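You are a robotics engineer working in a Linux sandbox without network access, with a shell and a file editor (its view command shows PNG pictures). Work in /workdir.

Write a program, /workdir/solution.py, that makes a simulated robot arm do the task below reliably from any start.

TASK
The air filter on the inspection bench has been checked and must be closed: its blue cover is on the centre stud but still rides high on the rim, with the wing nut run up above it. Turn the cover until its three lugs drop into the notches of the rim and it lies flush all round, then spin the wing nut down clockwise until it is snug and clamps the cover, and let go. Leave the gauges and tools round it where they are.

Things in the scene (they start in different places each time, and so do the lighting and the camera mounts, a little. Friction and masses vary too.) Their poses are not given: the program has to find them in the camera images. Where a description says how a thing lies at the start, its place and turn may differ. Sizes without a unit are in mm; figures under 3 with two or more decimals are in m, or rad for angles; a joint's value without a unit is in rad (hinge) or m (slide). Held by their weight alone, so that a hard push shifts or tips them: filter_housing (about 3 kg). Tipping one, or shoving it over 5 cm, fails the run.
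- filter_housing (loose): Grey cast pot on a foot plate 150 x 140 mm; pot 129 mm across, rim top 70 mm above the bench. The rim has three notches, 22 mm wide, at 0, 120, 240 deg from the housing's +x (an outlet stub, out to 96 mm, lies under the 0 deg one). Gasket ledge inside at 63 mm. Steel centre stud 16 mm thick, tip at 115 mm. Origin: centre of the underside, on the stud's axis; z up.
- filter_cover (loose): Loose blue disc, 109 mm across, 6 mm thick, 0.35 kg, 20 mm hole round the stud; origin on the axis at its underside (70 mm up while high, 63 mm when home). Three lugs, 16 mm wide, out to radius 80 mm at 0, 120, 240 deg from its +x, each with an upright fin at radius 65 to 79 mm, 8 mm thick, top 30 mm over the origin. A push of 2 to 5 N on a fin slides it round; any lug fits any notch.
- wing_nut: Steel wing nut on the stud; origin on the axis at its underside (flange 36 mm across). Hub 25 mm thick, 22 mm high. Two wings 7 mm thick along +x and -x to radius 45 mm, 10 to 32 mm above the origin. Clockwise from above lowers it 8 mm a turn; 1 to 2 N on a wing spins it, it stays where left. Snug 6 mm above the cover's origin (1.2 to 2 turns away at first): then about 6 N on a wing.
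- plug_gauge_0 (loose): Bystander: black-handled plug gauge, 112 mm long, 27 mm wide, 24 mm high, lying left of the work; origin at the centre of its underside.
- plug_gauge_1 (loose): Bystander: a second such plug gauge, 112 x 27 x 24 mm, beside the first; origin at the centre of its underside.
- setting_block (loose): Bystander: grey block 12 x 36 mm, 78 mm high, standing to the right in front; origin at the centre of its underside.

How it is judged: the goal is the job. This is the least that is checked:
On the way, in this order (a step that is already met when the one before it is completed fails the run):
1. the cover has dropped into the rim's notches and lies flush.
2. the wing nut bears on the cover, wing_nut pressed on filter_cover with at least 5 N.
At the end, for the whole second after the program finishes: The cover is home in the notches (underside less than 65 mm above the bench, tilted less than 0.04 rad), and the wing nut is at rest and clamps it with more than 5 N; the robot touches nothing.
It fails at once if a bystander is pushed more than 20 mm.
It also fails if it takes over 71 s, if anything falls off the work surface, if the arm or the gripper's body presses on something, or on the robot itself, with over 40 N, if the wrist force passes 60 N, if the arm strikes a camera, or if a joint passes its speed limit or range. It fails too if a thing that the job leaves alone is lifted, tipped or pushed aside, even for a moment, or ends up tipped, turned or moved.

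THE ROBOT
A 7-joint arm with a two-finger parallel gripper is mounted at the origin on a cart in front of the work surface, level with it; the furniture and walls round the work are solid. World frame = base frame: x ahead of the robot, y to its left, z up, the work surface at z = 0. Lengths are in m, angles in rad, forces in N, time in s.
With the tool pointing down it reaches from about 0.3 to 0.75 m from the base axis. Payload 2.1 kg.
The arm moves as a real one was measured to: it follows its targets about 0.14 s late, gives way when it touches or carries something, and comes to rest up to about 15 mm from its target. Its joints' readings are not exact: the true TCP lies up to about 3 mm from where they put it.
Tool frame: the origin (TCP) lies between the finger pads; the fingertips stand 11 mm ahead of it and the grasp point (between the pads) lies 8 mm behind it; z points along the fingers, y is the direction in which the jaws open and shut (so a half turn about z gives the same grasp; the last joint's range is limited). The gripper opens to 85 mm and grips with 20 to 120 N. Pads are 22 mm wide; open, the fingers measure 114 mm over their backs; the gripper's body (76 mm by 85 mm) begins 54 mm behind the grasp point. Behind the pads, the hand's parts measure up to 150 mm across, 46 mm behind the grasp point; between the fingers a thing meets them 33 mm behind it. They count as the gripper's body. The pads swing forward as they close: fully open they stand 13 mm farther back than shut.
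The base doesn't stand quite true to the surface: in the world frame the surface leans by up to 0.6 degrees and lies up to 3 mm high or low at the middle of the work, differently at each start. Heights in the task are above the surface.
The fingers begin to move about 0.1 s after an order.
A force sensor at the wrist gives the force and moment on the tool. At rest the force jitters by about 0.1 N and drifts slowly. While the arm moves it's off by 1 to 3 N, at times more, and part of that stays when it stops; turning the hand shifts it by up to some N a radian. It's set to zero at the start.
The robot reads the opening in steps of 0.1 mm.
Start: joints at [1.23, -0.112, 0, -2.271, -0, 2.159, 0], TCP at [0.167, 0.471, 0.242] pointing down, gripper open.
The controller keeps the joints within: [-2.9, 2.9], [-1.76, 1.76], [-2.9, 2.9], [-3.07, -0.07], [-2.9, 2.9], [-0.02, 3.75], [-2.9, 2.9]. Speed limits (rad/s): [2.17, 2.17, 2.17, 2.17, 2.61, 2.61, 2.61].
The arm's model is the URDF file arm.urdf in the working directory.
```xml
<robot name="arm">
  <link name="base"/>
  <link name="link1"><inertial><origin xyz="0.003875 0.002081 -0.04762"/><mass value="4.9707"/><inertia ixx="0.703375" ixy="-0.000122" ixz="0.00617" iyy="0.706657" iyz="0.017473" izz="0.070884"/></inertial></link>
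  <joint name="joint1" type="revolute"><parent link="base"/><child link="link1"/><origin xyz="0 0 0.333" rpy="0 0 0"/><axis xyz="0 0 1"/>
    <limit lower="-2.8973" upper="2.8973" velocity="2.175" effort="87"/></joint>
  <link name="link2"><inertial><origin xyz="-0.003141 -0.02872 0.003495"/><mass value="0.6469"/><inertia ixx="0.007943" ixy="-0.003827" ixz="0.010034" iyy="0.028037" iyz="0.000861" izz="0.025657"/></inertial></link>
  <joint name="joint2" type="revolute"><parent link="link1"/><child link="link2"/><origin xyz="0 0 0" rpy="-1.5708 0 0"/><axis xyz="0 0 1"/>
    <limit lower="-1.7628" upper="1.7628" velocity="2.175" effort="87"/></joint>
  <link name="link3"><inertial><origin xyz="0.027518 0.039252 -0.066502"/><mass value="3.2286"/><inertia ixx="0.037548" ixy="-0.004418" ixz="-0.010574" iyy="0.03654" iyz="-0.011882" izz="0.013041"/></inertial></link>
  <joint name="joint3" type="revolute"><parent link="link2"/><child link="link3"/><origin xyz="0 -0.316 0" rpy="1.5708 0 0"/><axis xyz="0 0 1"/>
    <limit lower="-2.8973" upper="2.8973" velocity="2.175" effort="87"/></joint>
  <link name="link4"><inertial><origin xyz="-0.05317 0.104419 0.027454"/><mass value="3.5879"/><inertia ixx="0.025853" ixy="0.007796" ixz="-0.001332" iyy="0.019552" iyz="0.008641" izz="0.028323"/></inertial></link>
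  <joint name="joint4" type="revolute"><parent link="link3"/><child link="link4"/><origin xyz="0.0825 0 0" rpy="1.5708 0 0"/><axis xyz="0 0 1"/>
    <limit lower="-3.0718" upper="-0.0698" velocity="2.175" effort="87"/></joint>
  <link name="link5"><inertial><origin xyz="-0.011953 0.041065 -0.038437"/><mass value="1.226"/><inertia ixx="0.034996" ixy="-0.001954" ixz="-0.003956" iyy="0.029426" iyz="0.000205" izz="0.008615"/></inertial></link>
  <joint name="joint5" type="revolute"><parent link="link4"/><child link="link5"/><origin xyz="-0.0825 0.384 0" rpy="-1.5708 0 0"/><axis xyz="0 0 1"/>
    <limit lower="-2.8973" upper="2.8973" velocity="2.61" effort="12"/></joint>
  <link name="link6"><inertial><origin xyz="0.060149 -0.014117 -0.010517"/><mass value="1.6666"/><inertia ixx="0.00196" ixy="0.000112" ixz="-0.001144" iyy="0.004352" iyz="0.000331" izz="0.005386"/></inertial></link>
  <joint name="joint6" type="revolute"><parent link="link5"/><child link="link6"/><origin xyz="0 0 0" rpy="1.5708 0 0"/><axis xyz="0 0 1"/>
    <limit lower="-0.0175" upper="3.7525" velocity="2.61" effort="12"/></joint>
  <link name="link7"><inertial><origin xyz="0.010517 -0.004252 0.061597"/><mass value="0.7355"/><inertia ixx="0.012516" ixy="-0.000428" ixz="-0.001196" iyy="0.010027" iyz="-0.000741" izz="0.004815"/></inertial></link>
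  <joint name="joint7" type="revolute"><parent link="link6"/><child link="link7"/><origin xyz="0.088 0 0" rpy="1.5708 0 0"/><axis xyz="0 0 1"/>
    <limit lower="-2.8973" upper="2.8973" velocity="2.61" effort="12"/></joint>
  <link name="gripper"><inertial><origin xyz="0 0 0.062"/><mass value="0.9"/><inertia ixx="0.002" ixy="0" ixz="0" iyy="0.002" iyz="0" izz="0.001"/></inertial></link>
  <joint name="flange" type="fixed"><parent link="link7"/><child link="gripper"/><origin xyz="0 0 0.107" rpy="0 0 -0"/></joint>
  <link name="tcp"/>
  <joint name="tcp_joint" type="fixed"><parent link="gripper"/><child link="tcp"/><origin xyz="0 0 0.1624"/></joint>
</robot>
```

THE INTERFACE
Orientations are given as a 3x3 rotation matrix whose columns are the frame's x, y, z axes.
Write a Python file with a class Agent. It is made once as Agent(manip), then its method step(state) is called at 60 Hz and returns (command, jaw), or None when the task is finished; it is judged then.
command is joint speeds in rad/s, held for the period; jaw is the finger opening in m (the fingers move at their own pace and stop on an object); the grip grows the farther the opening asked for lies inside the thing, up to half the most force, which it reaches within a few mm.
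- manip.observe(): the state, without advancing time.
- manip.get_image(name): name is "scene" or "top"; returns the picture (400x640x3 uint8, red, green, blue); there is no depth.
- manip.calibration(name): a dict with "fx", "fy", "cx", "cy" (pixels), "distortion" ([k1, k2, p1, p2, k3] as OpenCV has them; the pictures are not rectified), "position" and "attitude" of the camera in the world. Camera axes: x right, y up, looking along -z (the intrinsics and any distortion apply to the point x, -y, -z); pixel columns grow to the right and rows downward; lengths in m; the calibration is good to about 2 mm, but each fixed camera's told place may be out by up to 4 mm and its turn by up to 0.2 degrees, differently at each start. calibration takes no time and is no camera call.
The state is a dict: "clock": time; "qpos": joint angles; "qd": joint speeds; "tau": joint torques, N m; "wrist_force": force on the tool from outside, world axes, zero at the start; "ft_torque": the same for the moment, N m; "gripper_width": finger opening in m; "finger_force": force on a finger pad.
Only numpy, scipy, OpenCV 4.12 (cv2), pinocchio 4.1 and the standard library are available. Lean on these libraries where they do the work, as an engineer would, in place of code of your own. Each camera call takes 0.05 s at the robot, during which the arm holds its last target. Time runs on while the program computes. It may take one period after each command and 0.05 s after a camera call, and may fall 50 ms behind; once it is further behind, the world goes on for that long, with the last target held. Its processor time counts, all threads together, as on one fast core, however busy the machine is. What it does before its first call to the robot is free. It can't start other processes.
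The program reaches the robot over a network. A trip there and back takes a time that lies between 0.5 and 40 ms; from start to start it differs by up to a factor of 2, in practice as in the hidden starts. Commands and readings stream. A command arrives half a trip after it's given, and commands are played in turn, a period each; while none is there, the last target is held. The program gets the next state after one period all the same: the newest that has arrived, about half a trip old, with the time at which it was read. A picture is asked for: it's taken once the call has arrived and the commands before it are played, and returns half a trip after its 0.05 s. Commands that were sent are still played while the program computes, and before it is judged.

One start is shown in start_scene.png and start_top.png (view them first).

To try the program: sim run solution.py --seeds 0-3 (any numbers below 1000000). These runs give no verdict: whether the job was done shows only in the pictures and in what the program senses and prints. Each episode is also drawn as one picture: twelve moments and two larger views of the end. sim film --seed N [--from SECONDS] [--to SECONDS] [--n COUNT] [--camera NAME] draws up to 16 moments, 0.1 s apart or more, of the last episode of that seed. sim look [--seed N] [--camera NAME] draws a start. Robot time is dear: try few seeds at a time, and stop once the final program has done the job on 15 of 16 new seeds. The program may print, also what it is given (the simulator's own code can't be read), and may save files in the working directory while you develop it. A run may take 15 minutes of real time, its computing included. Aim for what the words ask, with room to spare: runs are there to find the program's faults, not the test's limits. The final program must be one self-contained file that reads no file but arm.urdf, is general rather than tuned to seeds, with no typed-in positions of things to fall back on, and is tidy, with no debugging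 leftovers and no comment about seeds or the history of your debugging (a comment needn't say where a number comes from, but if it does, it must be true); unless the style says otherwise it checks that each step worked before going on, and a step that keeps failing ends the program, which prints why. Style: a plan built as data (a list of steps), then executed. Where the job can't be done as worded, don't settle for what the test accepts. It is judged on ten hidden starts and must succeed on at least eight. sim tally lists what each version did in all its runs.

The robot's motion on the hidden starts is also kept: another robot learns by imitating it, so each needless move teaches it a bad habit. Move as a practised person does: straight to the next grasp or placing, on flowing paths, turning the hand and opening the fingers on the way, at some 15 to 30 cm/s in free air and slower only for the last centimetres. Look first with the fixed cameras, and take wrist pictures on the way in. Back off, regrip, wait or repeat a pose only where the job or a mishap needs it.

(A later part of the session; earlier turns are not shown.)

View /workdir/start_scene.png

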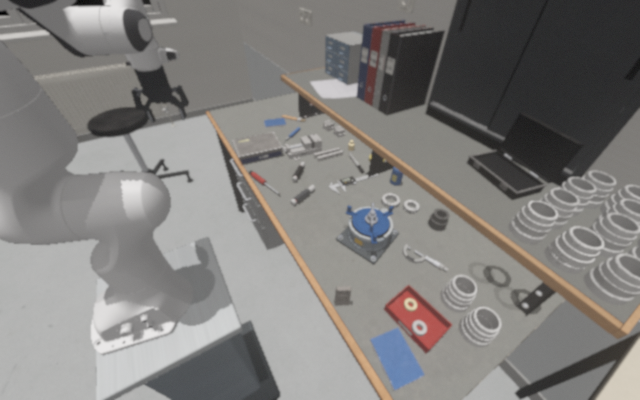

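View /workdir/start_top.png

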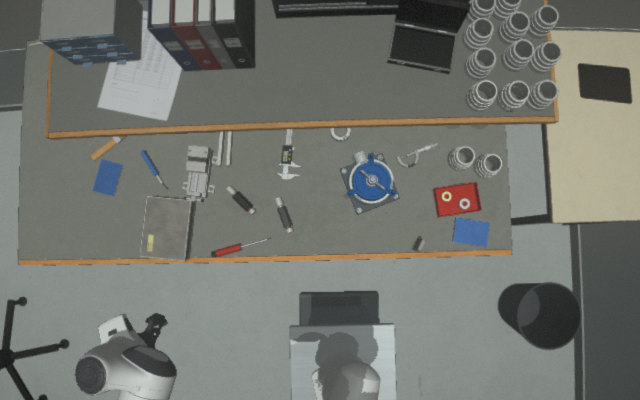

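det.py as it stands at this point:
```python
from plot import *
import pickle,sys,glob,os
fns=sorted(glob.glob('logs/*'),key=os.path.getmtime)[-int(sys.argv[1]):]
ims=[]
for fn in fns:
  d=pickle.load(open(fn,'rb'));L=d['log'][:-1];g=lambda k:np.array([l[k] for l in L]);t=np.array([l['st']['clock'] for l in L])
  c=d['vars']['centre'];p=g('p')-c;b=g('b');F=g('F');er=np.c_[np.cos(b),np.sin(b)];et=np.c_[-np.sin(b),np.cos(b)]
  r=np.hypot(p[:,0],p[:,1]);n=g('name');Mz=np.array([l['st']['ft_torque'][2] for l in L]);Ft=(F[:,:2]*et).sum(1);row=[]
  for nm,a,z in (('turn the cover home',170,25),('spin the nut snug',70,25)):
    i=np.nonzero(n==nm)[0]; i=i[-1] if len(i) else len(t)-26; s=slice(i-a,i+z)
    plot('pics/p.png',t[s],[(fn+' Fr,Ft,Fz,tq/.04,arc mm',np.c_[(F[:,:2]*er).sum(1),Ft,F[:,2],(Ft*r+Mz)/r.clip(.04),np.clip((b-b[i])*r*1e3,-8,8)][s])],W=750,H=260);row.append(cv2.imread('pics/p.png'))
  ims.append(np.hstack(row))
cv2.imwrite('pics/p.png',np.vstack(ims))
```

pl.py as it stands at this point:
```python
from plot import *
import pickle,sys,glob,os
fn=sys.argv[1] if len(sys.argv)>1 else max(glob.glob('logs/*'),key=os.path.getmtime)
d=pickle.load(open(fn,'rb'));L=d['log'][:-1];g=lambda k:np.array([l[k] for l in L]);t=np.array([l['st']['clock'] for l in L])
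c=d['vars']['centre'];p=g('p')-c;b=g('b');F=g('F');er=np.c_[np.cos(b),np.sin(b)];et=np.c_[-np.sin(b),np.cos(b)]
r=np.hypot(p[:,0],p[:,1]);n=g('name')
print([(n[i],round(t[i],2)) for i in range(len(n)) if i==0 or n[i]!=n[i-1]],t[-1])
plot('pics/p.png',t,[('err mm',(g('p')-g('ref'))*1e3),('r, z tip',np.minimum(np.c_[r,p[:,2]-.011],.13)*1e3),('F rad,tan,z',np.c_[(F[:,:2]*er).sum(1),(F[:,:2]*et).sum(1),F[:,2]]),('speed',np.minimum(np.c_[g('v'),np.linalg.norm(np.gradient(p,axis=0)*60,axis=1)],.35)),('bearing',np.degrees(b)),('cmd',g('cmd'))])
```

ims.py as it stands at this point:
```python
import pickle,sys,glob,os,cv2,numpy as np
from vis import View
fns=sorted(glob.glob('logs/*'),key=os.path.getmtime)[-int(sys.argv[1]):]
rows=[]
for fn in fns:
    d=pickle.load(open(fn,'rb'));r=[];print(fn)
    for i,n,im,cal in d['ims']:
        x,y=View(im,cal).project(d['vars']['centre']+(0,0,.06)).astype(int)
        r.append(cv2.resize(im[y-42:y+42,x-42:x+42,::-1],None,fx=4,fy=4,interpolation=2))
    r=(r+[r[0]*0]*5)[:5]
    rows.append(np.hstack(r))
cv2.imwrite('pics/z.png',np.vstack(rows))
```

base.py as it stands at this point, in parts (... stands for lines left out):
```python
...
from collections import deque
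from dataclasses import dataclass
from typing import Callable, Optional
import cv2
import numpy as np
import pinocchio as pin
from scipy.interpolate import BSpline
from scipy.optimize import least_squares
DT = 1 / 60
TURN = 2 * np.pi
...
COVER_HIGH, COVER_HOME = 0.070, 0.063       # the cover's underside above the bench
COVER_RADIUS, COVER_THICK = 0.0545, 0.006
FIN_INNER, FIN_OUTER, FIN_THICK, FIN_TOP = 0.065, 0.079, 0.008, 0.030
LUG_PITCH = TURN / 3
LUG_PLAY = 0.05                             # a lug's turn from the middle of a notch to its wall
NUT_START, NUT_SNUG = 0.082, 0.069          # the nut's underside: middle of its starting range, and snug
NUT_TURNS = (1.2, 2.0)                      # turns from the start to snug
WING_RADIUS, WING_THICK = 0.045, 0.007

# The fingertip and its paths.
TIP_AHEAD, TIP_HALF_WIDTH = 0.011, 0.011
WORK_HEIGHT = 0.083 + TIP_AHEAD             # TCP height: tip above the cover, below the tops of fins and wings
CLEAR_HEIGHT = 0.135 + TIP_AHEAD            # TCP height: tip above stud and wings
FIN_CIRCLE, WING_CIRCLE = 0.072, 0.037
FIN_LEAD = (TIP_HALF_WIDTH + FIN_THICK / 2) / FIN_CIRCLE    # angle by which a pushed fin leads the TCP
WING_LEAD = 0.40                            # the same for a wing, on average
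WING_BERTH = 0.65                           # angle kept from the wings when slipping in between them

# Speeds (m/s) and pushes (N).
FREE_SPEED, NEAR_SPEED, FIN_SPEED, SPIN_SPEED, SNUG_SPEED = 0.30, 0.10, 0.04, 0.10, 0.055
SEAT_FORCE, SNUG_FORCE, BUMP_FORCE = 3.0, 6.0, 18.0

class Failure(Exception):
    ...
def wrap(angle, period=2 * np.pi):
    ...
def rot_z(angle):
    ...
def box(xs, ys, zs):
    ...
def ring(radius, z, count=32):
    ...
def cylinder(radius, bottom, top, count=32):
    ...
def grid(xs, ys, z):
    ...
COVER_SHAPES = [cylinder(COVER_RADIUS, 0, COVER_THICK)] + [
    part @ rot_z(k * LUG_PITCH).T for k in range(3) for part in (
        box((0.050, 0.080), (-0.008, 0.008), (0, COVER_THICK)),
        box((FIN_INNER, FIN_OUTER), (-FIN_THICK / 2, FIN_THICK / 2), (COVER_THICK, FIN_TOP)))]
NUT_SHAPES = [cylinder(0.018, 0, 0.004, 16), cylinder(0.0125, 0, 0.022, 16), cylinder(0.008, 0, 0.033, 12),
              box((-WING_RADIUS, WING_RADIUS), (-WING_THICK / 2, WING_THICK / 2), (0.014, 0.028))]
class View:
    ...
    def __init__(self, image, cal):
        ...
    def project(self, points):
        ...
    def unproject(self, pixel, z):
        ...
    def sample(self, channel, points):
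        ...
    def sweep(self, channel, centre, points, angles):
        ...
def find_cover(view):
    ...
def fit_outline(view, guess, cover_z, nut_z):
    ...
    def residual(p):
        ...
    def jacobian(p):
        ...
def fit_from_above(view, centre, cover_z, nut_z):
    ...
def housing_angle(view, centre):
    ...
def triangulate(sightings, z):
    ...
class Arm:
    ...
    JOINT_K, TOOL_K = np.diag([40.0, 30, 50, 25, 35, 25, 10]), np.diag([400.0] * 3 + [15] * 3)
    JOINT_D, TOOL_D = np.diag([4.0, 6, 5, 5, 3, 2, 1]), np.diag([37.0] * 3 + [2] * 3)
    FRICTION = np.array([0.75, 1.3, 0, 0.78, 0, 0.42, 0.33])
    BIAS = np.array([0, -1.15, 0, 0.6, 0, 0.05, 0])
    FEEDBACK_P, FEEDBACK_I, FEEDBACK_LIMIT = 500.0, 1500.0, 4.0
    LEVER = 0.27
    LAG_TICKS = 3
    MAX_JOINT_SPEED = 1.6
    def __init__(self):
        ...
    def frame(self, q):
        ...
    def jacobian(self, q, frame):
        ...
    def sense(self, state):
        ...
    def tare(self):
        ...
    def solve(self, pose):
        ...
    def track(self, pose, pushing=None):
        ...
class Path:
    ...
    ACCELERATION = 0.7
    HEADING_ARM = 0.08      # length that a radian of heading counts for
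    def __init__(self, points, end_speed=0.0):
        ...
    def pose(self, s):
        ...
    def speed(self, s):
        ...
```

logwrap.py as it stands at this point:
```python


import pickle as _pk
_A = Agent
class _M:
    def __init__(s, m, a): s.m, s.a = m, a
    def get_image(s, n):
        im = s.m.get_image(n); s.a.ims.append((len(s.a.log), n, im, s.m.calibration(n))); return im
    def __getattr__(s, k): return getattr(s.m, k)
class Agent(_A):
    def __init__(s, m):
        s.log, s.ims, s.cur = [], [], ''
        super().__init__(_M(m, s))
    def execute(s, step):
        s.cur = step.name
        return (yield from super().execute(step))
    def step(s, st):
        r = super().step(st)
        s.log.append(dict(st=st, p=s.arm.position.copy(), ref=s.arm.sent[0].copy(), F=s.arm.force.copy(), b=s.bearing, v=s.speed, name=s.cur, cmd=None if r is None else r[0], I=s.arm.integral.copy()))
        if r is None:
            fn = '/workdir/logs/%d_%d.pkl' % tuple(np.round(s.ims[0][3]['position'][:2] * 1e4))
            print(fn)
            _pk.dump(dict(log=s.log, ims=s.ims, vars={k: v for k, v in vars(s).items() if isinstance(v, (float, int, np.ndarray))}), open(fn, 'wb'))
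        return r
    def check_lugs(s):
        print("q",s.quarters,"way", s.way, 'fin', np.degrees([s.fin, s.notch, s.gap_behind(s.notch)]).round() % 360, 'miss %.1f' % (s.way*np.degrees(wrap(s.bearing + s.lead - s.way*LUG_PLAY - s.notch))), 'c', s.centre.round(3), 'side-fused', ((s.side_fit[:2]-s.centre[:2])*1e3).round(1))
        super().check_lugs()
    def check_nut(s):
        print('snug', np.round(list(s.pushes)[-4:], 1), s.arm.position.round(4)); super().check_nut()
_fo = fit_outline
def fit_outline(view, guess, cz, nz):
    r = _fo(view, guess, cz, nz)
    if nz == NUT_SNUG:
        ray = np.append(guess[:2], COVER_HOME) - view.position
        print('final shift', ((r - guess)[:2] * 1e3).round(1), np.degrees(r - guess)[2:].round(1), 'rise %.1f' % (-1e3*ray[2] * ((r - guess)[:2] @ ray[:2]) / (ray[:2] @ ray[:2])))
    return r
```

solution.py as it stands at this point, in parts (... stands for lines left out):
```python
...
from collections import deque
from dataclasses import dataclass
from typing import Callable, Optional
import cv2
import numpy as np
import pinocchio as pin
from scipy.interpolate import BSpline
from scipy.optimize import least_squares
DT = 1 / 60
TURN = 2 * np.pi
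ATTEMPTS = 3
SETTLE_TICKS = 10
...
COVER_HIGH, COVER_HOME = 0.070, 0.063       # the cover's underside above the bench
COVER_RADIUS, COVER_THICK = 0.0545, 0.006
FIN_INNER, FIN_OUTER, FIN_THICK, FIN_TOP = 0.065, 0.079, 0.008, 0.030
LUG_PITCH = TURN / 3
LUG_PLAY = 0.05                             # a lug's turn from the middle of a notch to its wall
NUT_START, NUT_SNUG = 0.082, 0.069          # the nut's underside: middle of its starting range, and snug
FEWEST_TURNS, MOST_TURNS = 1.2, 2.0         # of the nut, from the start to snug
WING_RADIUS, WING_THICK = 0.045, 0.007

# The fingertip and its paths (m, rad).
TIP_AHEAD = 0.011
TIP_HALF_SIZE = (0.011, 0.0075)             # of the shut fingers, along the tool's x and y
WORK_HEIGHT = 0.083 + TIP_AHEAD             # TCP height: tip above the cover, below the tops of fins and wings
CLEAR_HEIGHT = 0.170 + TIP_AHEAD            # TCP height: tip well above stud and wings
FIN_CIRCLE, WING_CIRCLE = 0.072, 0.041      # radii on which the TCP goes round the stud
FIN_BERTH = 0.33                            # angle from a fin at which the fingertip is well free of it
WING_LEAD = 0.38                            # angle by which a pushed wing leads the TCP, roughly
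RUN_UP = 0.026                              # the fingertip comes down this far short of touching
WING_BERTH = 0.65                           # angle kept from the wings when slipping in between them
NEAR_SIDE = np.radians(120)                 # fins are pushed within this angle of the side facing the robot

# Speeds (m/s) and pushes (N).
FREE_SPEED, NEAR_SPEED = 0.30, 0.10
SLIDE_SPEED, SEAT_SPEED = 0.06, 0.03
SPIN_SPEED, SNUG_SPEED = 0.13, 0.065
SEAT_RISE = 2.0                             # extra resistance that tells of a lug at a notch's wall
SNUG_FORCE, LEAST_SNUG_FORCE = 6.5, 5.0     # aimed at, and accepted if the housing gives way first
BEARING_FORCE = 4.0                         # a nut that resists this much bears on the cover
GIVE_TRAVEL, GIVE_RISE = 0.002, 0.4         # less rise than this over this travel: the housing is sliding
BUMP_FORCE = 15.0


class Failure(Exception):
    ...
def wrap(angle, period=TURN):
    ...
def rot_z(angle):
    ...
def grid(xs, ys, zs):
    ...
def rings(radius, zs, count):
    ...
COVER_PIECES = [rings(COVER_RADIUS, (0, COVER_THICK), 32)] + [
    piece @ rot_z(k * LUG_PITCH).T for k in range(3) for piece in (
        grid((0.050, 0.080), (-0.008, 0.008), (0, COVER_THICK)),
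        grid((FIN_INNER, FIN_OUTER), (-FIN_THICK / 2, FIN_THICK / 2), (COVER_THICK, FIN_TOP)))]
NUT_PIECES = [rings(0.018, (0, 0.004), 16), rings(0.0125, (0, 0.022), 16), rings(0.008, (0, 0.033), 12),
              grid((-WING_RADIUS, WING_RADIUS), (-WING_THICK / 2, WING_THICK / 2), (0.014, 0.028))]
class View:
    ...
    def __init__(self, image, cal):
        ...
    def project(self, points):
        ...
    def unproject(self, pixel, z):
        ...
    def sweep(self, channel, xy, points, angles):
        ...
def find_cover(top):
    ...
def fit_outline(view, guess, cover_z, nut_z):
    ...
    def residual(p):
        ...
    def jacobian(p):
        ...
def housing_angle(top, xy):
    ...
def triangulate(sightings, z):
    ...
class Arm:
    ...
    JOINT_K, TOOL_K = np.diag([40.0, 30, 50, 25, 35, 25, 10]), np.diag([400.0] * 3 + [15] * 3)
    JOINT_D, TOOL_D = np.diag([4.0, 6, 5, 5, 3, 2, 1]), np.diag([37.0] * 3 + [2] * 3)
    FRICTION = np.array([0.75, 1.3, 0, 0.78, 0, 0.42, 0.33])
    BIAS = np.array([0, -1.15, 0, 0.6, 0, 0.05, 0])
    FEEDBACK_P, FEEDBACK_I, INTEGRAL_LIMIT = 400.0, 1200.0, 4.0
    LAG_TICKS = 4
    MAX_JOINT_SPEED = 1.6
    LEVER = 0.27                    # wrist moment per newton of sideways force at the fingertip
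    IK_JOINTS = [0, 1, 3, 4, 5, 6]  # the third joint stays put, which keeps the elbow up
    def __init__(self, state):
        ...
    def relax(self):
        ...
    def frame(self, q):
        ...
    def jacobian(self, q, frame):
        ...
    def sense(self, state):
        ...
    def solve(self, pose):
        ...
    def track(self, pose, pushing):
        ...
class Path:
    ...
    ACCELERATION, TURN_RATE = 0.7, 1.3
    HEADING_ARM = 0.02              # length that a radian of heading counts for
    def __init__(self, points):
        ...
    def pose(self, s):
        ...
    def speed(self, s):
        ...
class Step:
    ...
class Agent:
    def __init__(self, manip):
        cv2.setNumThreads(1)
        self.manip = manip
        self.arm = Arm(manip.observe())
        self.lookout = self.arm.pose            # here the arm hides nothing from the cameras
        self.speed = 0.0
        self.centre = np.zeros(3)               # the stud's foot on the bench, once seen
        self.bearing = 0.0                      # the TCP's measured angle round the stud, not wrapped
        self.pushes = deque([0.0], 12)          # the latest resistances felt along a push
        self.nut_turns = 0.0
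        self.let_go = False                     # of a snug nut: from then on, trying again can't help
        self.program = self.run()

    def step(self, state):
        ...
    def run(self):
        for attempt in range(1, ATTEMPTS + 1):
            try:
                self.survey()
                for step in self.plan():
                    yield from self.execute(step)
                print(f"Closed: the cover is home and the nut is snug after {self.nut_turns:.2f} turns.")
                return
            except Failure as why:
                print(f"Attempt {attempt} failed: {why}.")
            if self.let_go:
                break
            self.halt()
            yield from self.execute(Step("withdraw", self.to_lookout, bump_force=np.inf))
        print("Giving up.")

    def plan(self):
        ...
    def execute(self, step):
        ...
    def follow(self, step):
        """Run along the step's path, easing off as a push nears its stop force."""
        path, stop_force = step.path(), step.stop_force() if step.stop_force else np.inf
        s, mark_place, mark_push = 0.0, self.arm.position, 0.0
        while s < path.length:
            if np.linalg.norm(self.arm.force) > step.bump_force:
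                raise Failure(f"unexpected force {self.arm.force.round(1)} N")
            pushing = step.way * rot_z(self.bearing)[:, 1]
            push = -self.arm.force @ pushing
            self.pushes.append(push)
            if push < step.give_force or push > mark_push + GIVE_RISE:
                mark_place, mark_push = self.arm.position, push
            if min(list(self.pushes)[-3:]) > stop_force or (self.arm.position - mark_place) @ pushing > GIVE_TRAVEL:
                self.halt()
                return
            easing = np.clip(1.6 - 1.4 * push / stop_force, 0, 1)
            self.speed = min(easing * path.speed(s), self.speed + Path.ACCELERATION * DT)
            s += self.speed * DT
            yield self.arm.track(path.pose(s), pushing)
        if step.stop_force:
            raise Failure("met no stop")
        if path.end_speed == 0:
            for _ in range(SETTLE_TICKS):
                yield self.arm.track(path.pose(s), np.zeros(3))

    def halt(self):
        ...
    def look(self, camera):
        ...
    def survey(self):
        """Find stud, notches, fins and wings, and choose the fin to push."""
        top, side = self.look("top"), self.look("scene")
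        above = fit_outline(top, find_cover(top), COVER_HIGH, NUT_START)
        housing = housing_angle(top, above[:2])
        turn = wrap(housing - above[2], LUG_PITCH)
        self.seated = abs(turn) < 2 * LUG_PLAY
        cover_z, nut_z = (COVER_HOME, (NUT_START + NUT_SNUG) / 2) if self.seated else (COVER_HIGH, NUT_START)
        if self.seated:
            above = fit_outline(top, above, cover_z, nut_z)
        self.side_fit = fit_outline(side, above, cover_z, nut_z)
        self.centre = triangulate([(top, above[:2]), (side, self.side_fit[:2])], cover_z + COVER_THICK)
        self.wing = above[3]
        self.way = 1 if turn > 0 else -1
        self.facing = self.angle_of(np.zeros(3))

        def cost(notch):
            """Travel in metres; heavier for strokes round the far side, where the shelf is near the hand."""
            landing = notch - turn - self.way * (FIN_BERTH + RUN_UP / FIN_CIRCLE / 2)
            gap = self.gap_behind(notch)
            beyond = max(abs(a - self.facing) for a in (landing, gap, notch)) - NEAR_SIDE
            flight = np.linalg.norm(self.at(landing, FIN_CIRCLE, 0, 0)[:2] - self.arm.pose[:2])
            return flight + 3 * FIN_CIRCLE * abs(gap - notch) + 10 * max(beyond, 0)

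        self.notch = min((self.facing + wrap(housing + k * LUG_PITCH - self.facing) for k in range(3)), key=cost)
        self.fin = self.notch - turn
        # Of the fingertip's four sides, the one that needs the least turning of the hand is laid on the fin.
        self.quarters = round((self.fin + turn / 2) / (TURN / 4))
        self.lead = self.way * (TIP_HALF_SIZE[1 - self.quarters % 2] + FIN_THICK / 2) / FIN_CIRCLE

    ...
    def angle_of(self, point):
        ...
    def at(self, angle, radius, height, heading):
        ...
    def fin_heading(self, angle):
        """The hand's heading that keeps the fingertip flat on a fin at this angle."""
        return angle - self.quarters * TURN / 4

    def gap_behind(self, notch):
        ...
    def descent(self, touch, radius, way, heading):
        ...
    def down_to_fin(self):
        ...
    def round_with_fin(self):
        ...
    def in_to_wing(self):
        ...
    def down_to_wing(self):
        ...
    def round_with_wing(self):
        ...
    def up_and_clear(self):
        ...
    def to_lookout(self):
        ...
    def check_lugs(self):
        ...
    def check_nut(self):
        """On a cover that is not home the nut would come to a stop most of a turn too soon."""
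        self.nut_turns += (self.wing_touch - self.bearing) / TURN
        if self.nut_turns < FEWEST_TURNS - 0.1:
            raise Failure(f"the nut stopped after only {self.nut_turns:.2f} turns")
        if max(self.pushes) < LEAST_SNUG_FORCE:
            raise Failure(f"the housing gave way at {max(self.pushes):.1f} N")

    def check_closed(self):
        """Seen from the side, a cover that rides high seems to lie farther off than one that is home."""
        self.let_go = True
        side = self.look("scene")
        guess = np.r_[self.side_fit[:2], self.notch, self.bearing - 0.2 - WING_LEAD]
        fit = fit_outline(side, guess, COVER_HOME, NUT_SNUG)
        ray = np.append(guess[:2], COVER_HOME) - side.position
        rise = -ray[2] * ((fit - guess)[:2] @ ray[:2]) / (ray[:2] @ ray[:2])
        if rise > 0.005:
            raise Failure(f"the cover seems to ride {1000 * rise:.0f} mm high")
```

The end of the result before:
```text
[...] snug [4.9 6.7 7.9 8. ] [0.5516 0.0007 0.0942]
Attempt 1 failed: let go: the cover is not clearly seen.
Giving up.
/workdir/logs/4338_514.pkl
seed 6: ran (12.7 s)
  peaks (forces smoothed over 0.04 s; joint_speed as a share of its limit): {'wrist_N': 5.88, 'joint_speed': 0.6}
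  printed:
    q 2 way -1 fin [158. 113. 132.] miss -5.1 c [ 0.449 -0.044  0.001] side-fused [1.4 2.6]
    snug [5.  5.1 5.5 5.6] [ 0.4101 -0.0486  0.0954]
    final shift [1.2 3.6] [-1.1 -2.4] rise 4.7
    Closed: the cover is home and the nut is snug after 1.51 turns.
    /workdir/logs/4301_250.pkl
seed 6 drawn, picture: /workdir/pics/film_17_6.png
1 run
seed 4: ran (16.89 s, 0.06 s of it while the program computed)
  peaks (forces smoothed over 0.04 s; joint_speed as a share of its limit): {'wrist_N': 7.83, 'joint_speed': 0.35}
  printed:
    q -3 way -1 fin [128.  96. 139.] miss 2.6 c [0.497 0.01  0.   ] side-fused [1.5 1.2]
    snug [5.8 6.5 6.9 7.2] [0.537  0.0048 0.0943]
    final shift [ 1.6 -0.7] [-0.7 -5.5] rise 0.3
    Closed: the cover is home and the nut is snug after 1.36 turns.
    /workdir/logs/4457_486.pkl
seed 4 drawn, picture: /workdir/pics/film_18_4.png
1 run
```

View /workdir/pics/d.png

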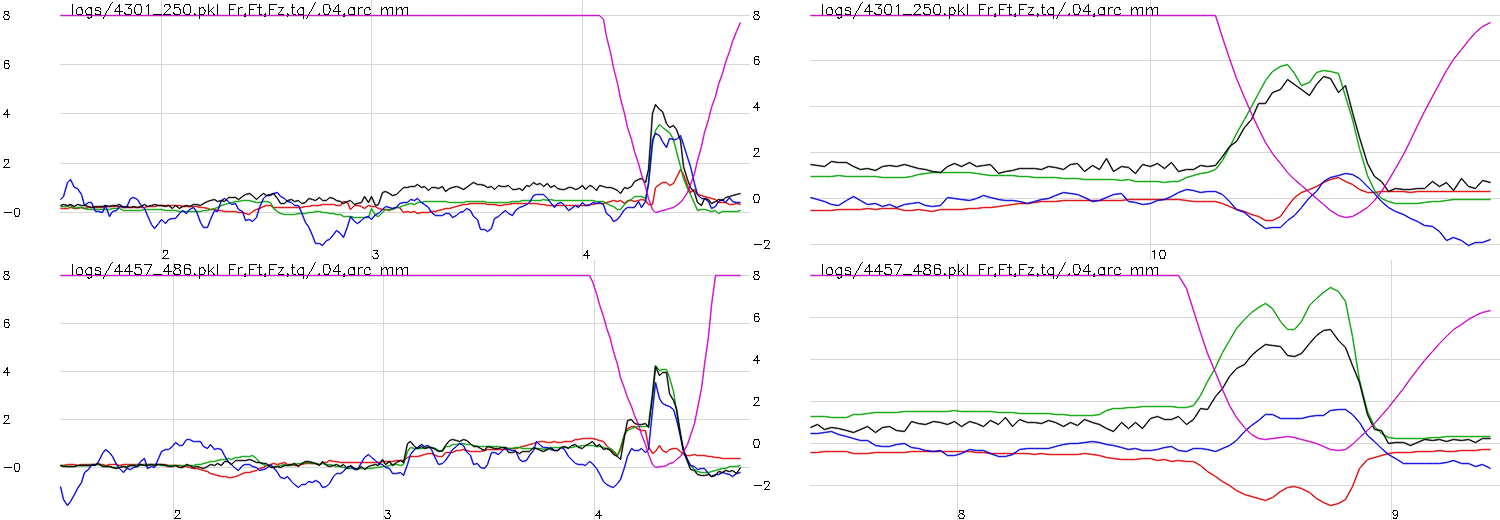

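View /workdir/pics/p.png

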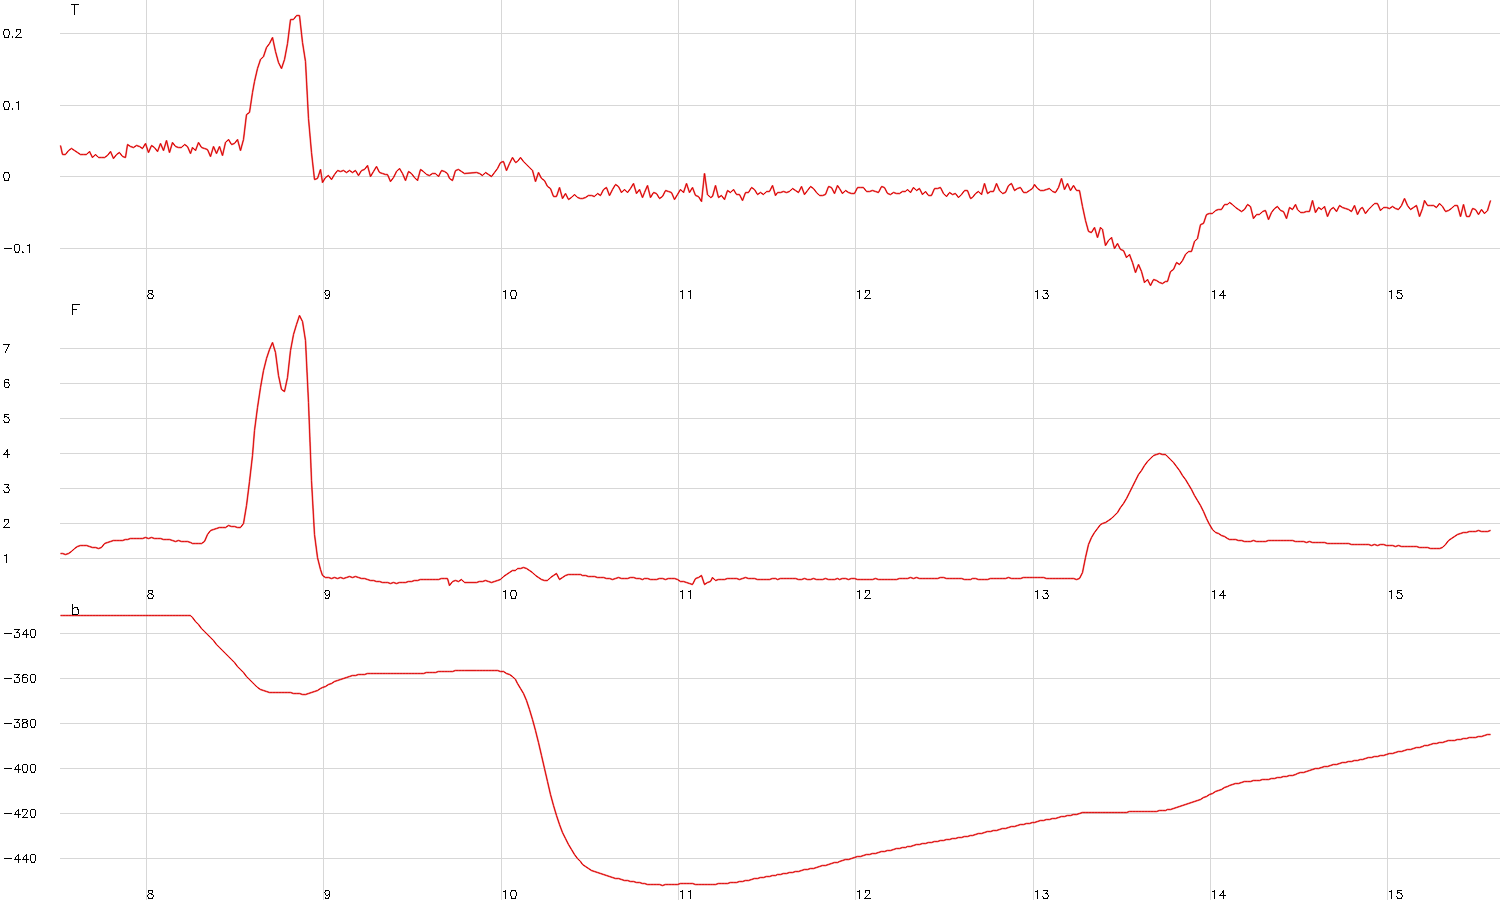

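```bash
cd /workdir; python3 - <<'E'
s=open('solution.py').read()
def R(a,b):
    global s
    assert a in s,a
    s=s.replace(a,b)
R("TIP_AHEAD = 0.011\nTIP_HALF_SIZE = (0.011, 0.0075)             # of the shut fingers, along the tool's x and y\n","TIP_AHEAD, TIP_HALF_WIDTH = 0.011, 0.0115   # the shut fingers' tip is about square\n")
R("FIN_BERTH = 0.33  ","FIN_LEAD = (TIP_HALF_WIDTH + FIN_THICK / 2) / FIN_CIRCLE    # angle by which a pushed fin leads the TCP\nFIN_BERTH = 0.33  ")
R("WING_LEAD = 0.38","WING_LEAD = 0.44");R("0.072, 0.041 ","0.072, 0.040 ");R("= 6.5, 5.0 ","= 6.0, 4.5 ")
R('''        # Of the fingertip's four sides, the one that needs the least turning of the hand is laid on the fin.
        self.quarters = round((self.fin + turn / 2) / (TURN / 4))
        self.lead = self.way * (TIP_HALF_SIZE[1 - self.quarters % 2] + FIN_THICK / 2) / FIN_CIRCLE
''','''        self.lead = self.way * FIN_LEAD
''')
R('''fingertip flat on a fin at this angle."""
        return angle - self.quarters * TURN / 4
''','''fingertip flat on a fin at this angle, by its handiest side."""
        middle = (self.fin + self.notch) / 2
        return wrap(middle, TURN / 4) + angle - middle
''')
R('''                self.halt()
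                return
''','''                self.slid = self.arm.position - mark_place
                self.halt()
                return
''')
R("        self.nut_turns = 0.0\n","        self.slid = np.zeros(3)                 # how far the housing gave way at the end of the last push\n        self.nut_turns = self.nut_force = 0.0\n")
R('''        if max(self.pushes) < LEAST_SNUG_FORCE:
            raise Failure(f"the housing gave way at {max(self.pushes):.1f} N")''','''        self.nut_force = max(self.pushes)
        if self.nut_force < LEAST_SNUG_FORCE:
            raise Failure(f"the housing gave way at {self.nut_force:.1f} N")''')
R("np.r_[self.side_fit[:2], self.notch","np.r_[self.side_fit[:2] + self.slid[:2], self.notch")
R('''snug after {self.nut_turns:.2f} turns.")''','''snug after {self.nut_turns:.2f} turns, "
                      f"at {self.nut_force:.1f} N on a wing.")''')
R('''        self.let_go = False   ''','''        self.let_go = False   ''')
R("        self.program = self.run()","        self.program = self.run()")
R('''        """Find stud, notches, fins and wings, and choose the fin to push."""''','''        """Find the stud and the angles of the wings, of the fin to push and of its notch."""''')
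open('solution.py','w').write(s)
E
sed -i 's/"q",s.quarters,//' logwrap.py; rm logs/*; cat solution.py logwrap.py > dev.py; sim run dev.py --seeds 7-10; python3 det.py 4; cp pics/p.png pics/d.png; python3 pl.py; python3 ims.py 4
```

View /workdir/pics/d.png

View /workdir/pics/p.png

View /workdir/pics/z.png

```text
seed 7: ran (11.66 s, 0.06 s of it while the program computed)
  peaks (forces smoothed over 0.04 s; joint_speed as a share of its limit): {'wrist_N': 6.92, 'joint_speed': 0.59}
  printed:
    way -1 fin [163. 113. 132.] miss -1.1 c [ 0.542 -0.065 -0.   ] side-fused [-1.9 -0.5]
    snug [5.3 6.  6.4 6.7] [ 0.5798 -0.0594  0.0934]
    final shift [ 1.5 -0.8] [0.4 0.6] rise 0.4
    Closed: the cover is home and the nut is snug after 1.30 turns, at 6.7 N on a wing.
    /workdir/logs/4311_464.pkl
seed 8: ran (14.1 s)
  peaks (forces smoothed over 0.04 s; joint_speed as a share of its limit): {'wrist_N': 6.84, 'joint_speed': 0.55}
  printed:
    way -1 fin [186. 137. 205.] miss 3.3 c [0.499 0.071 0.001] side-fused [2.2 1.4]
    snug [5.7 5.7 5.8 5.8] [0.4662 0.0548 0.0949]
    final shift [ 1.2 -0.3] [-0.7  6.5] rise 0.4
    Closed: the cover is home and the nut is snug after 1.96 turns, at 5.8 N on a wing.
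    /workdir/logs/4152_553.pkl
seed 9: ran (14.17 s, 0.11 s of it while the program computed)
  peaks (forces smoothed over 0.04 s; joint_speed as a share of its limit): {'wrist_N': 6.17, 'joint_speed': 0.54}
  printed:
    way 1 fin [111. 136. 117.] miss 1.4 c [ 0.465 -0.071 -0.   ] side-fused [-2.8  0.2]
    snug [6.  6.1 6.3 6.4] [ 0.5001 -0.0549  0.0935]
    final shift [ 0.9 -0.3] [0.6 5.5] rise 0.3
    Closed: the cover is home and the nut is snug after 2.03 turns, at 6.4 N on a wing.
    /workdir/logs/4172_458.pkl
seed 10: ran (13.64 s, 0.07 s of it while the program computed)
  peaks (forces smoothed over 0.04 s; joint_speed as a share of its limit): {'wrist_N': 6.44, 'joint_speed': 0.59}
  printed:
    way 1 fin [189. 220. 187.] miss 4.2 c [ 0.526 -0.108  0.001] side-fused [1.6 1.2]
    snug [6.  6.1 6.2 6.1] [ 0.4884 -0.108   0.0949]
    final shift [ 0.7 -0.6] [-0.8 -2.7] rise 0.1
    Closed: the cover is home and the nut is snug after 1.70 turns, at 6.2 N on a wing.
    /workdir/logs/4335_388.pkl
seed 7 drawn, picture: /workdir/pics/film_22_7.png
seed 8 drawn, picture: /workdir/pics/film_22_8.png
seed 9 drawn, picture: /workdir/pics/film_22_9.png
seed 10 drawn, picture: /workdir/pics/film_22_10.png
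4 run
[(np.str_('come down and take up a fin'), np.float64(0.0)), (np.str_('turn the cover home'), np.float64(3.41)), (np.str_('slip in between the wings'), np.float64(4.34)), (np.str_('spin the nut snug'), np.float64(5.22)), (np.str_('let go'), np.float64(11.82))] 12.7417
logs/4335_388.pkl
logs/4311_464.pkl
logs/4152_553.pkl
logs/4172_458.pkl
```

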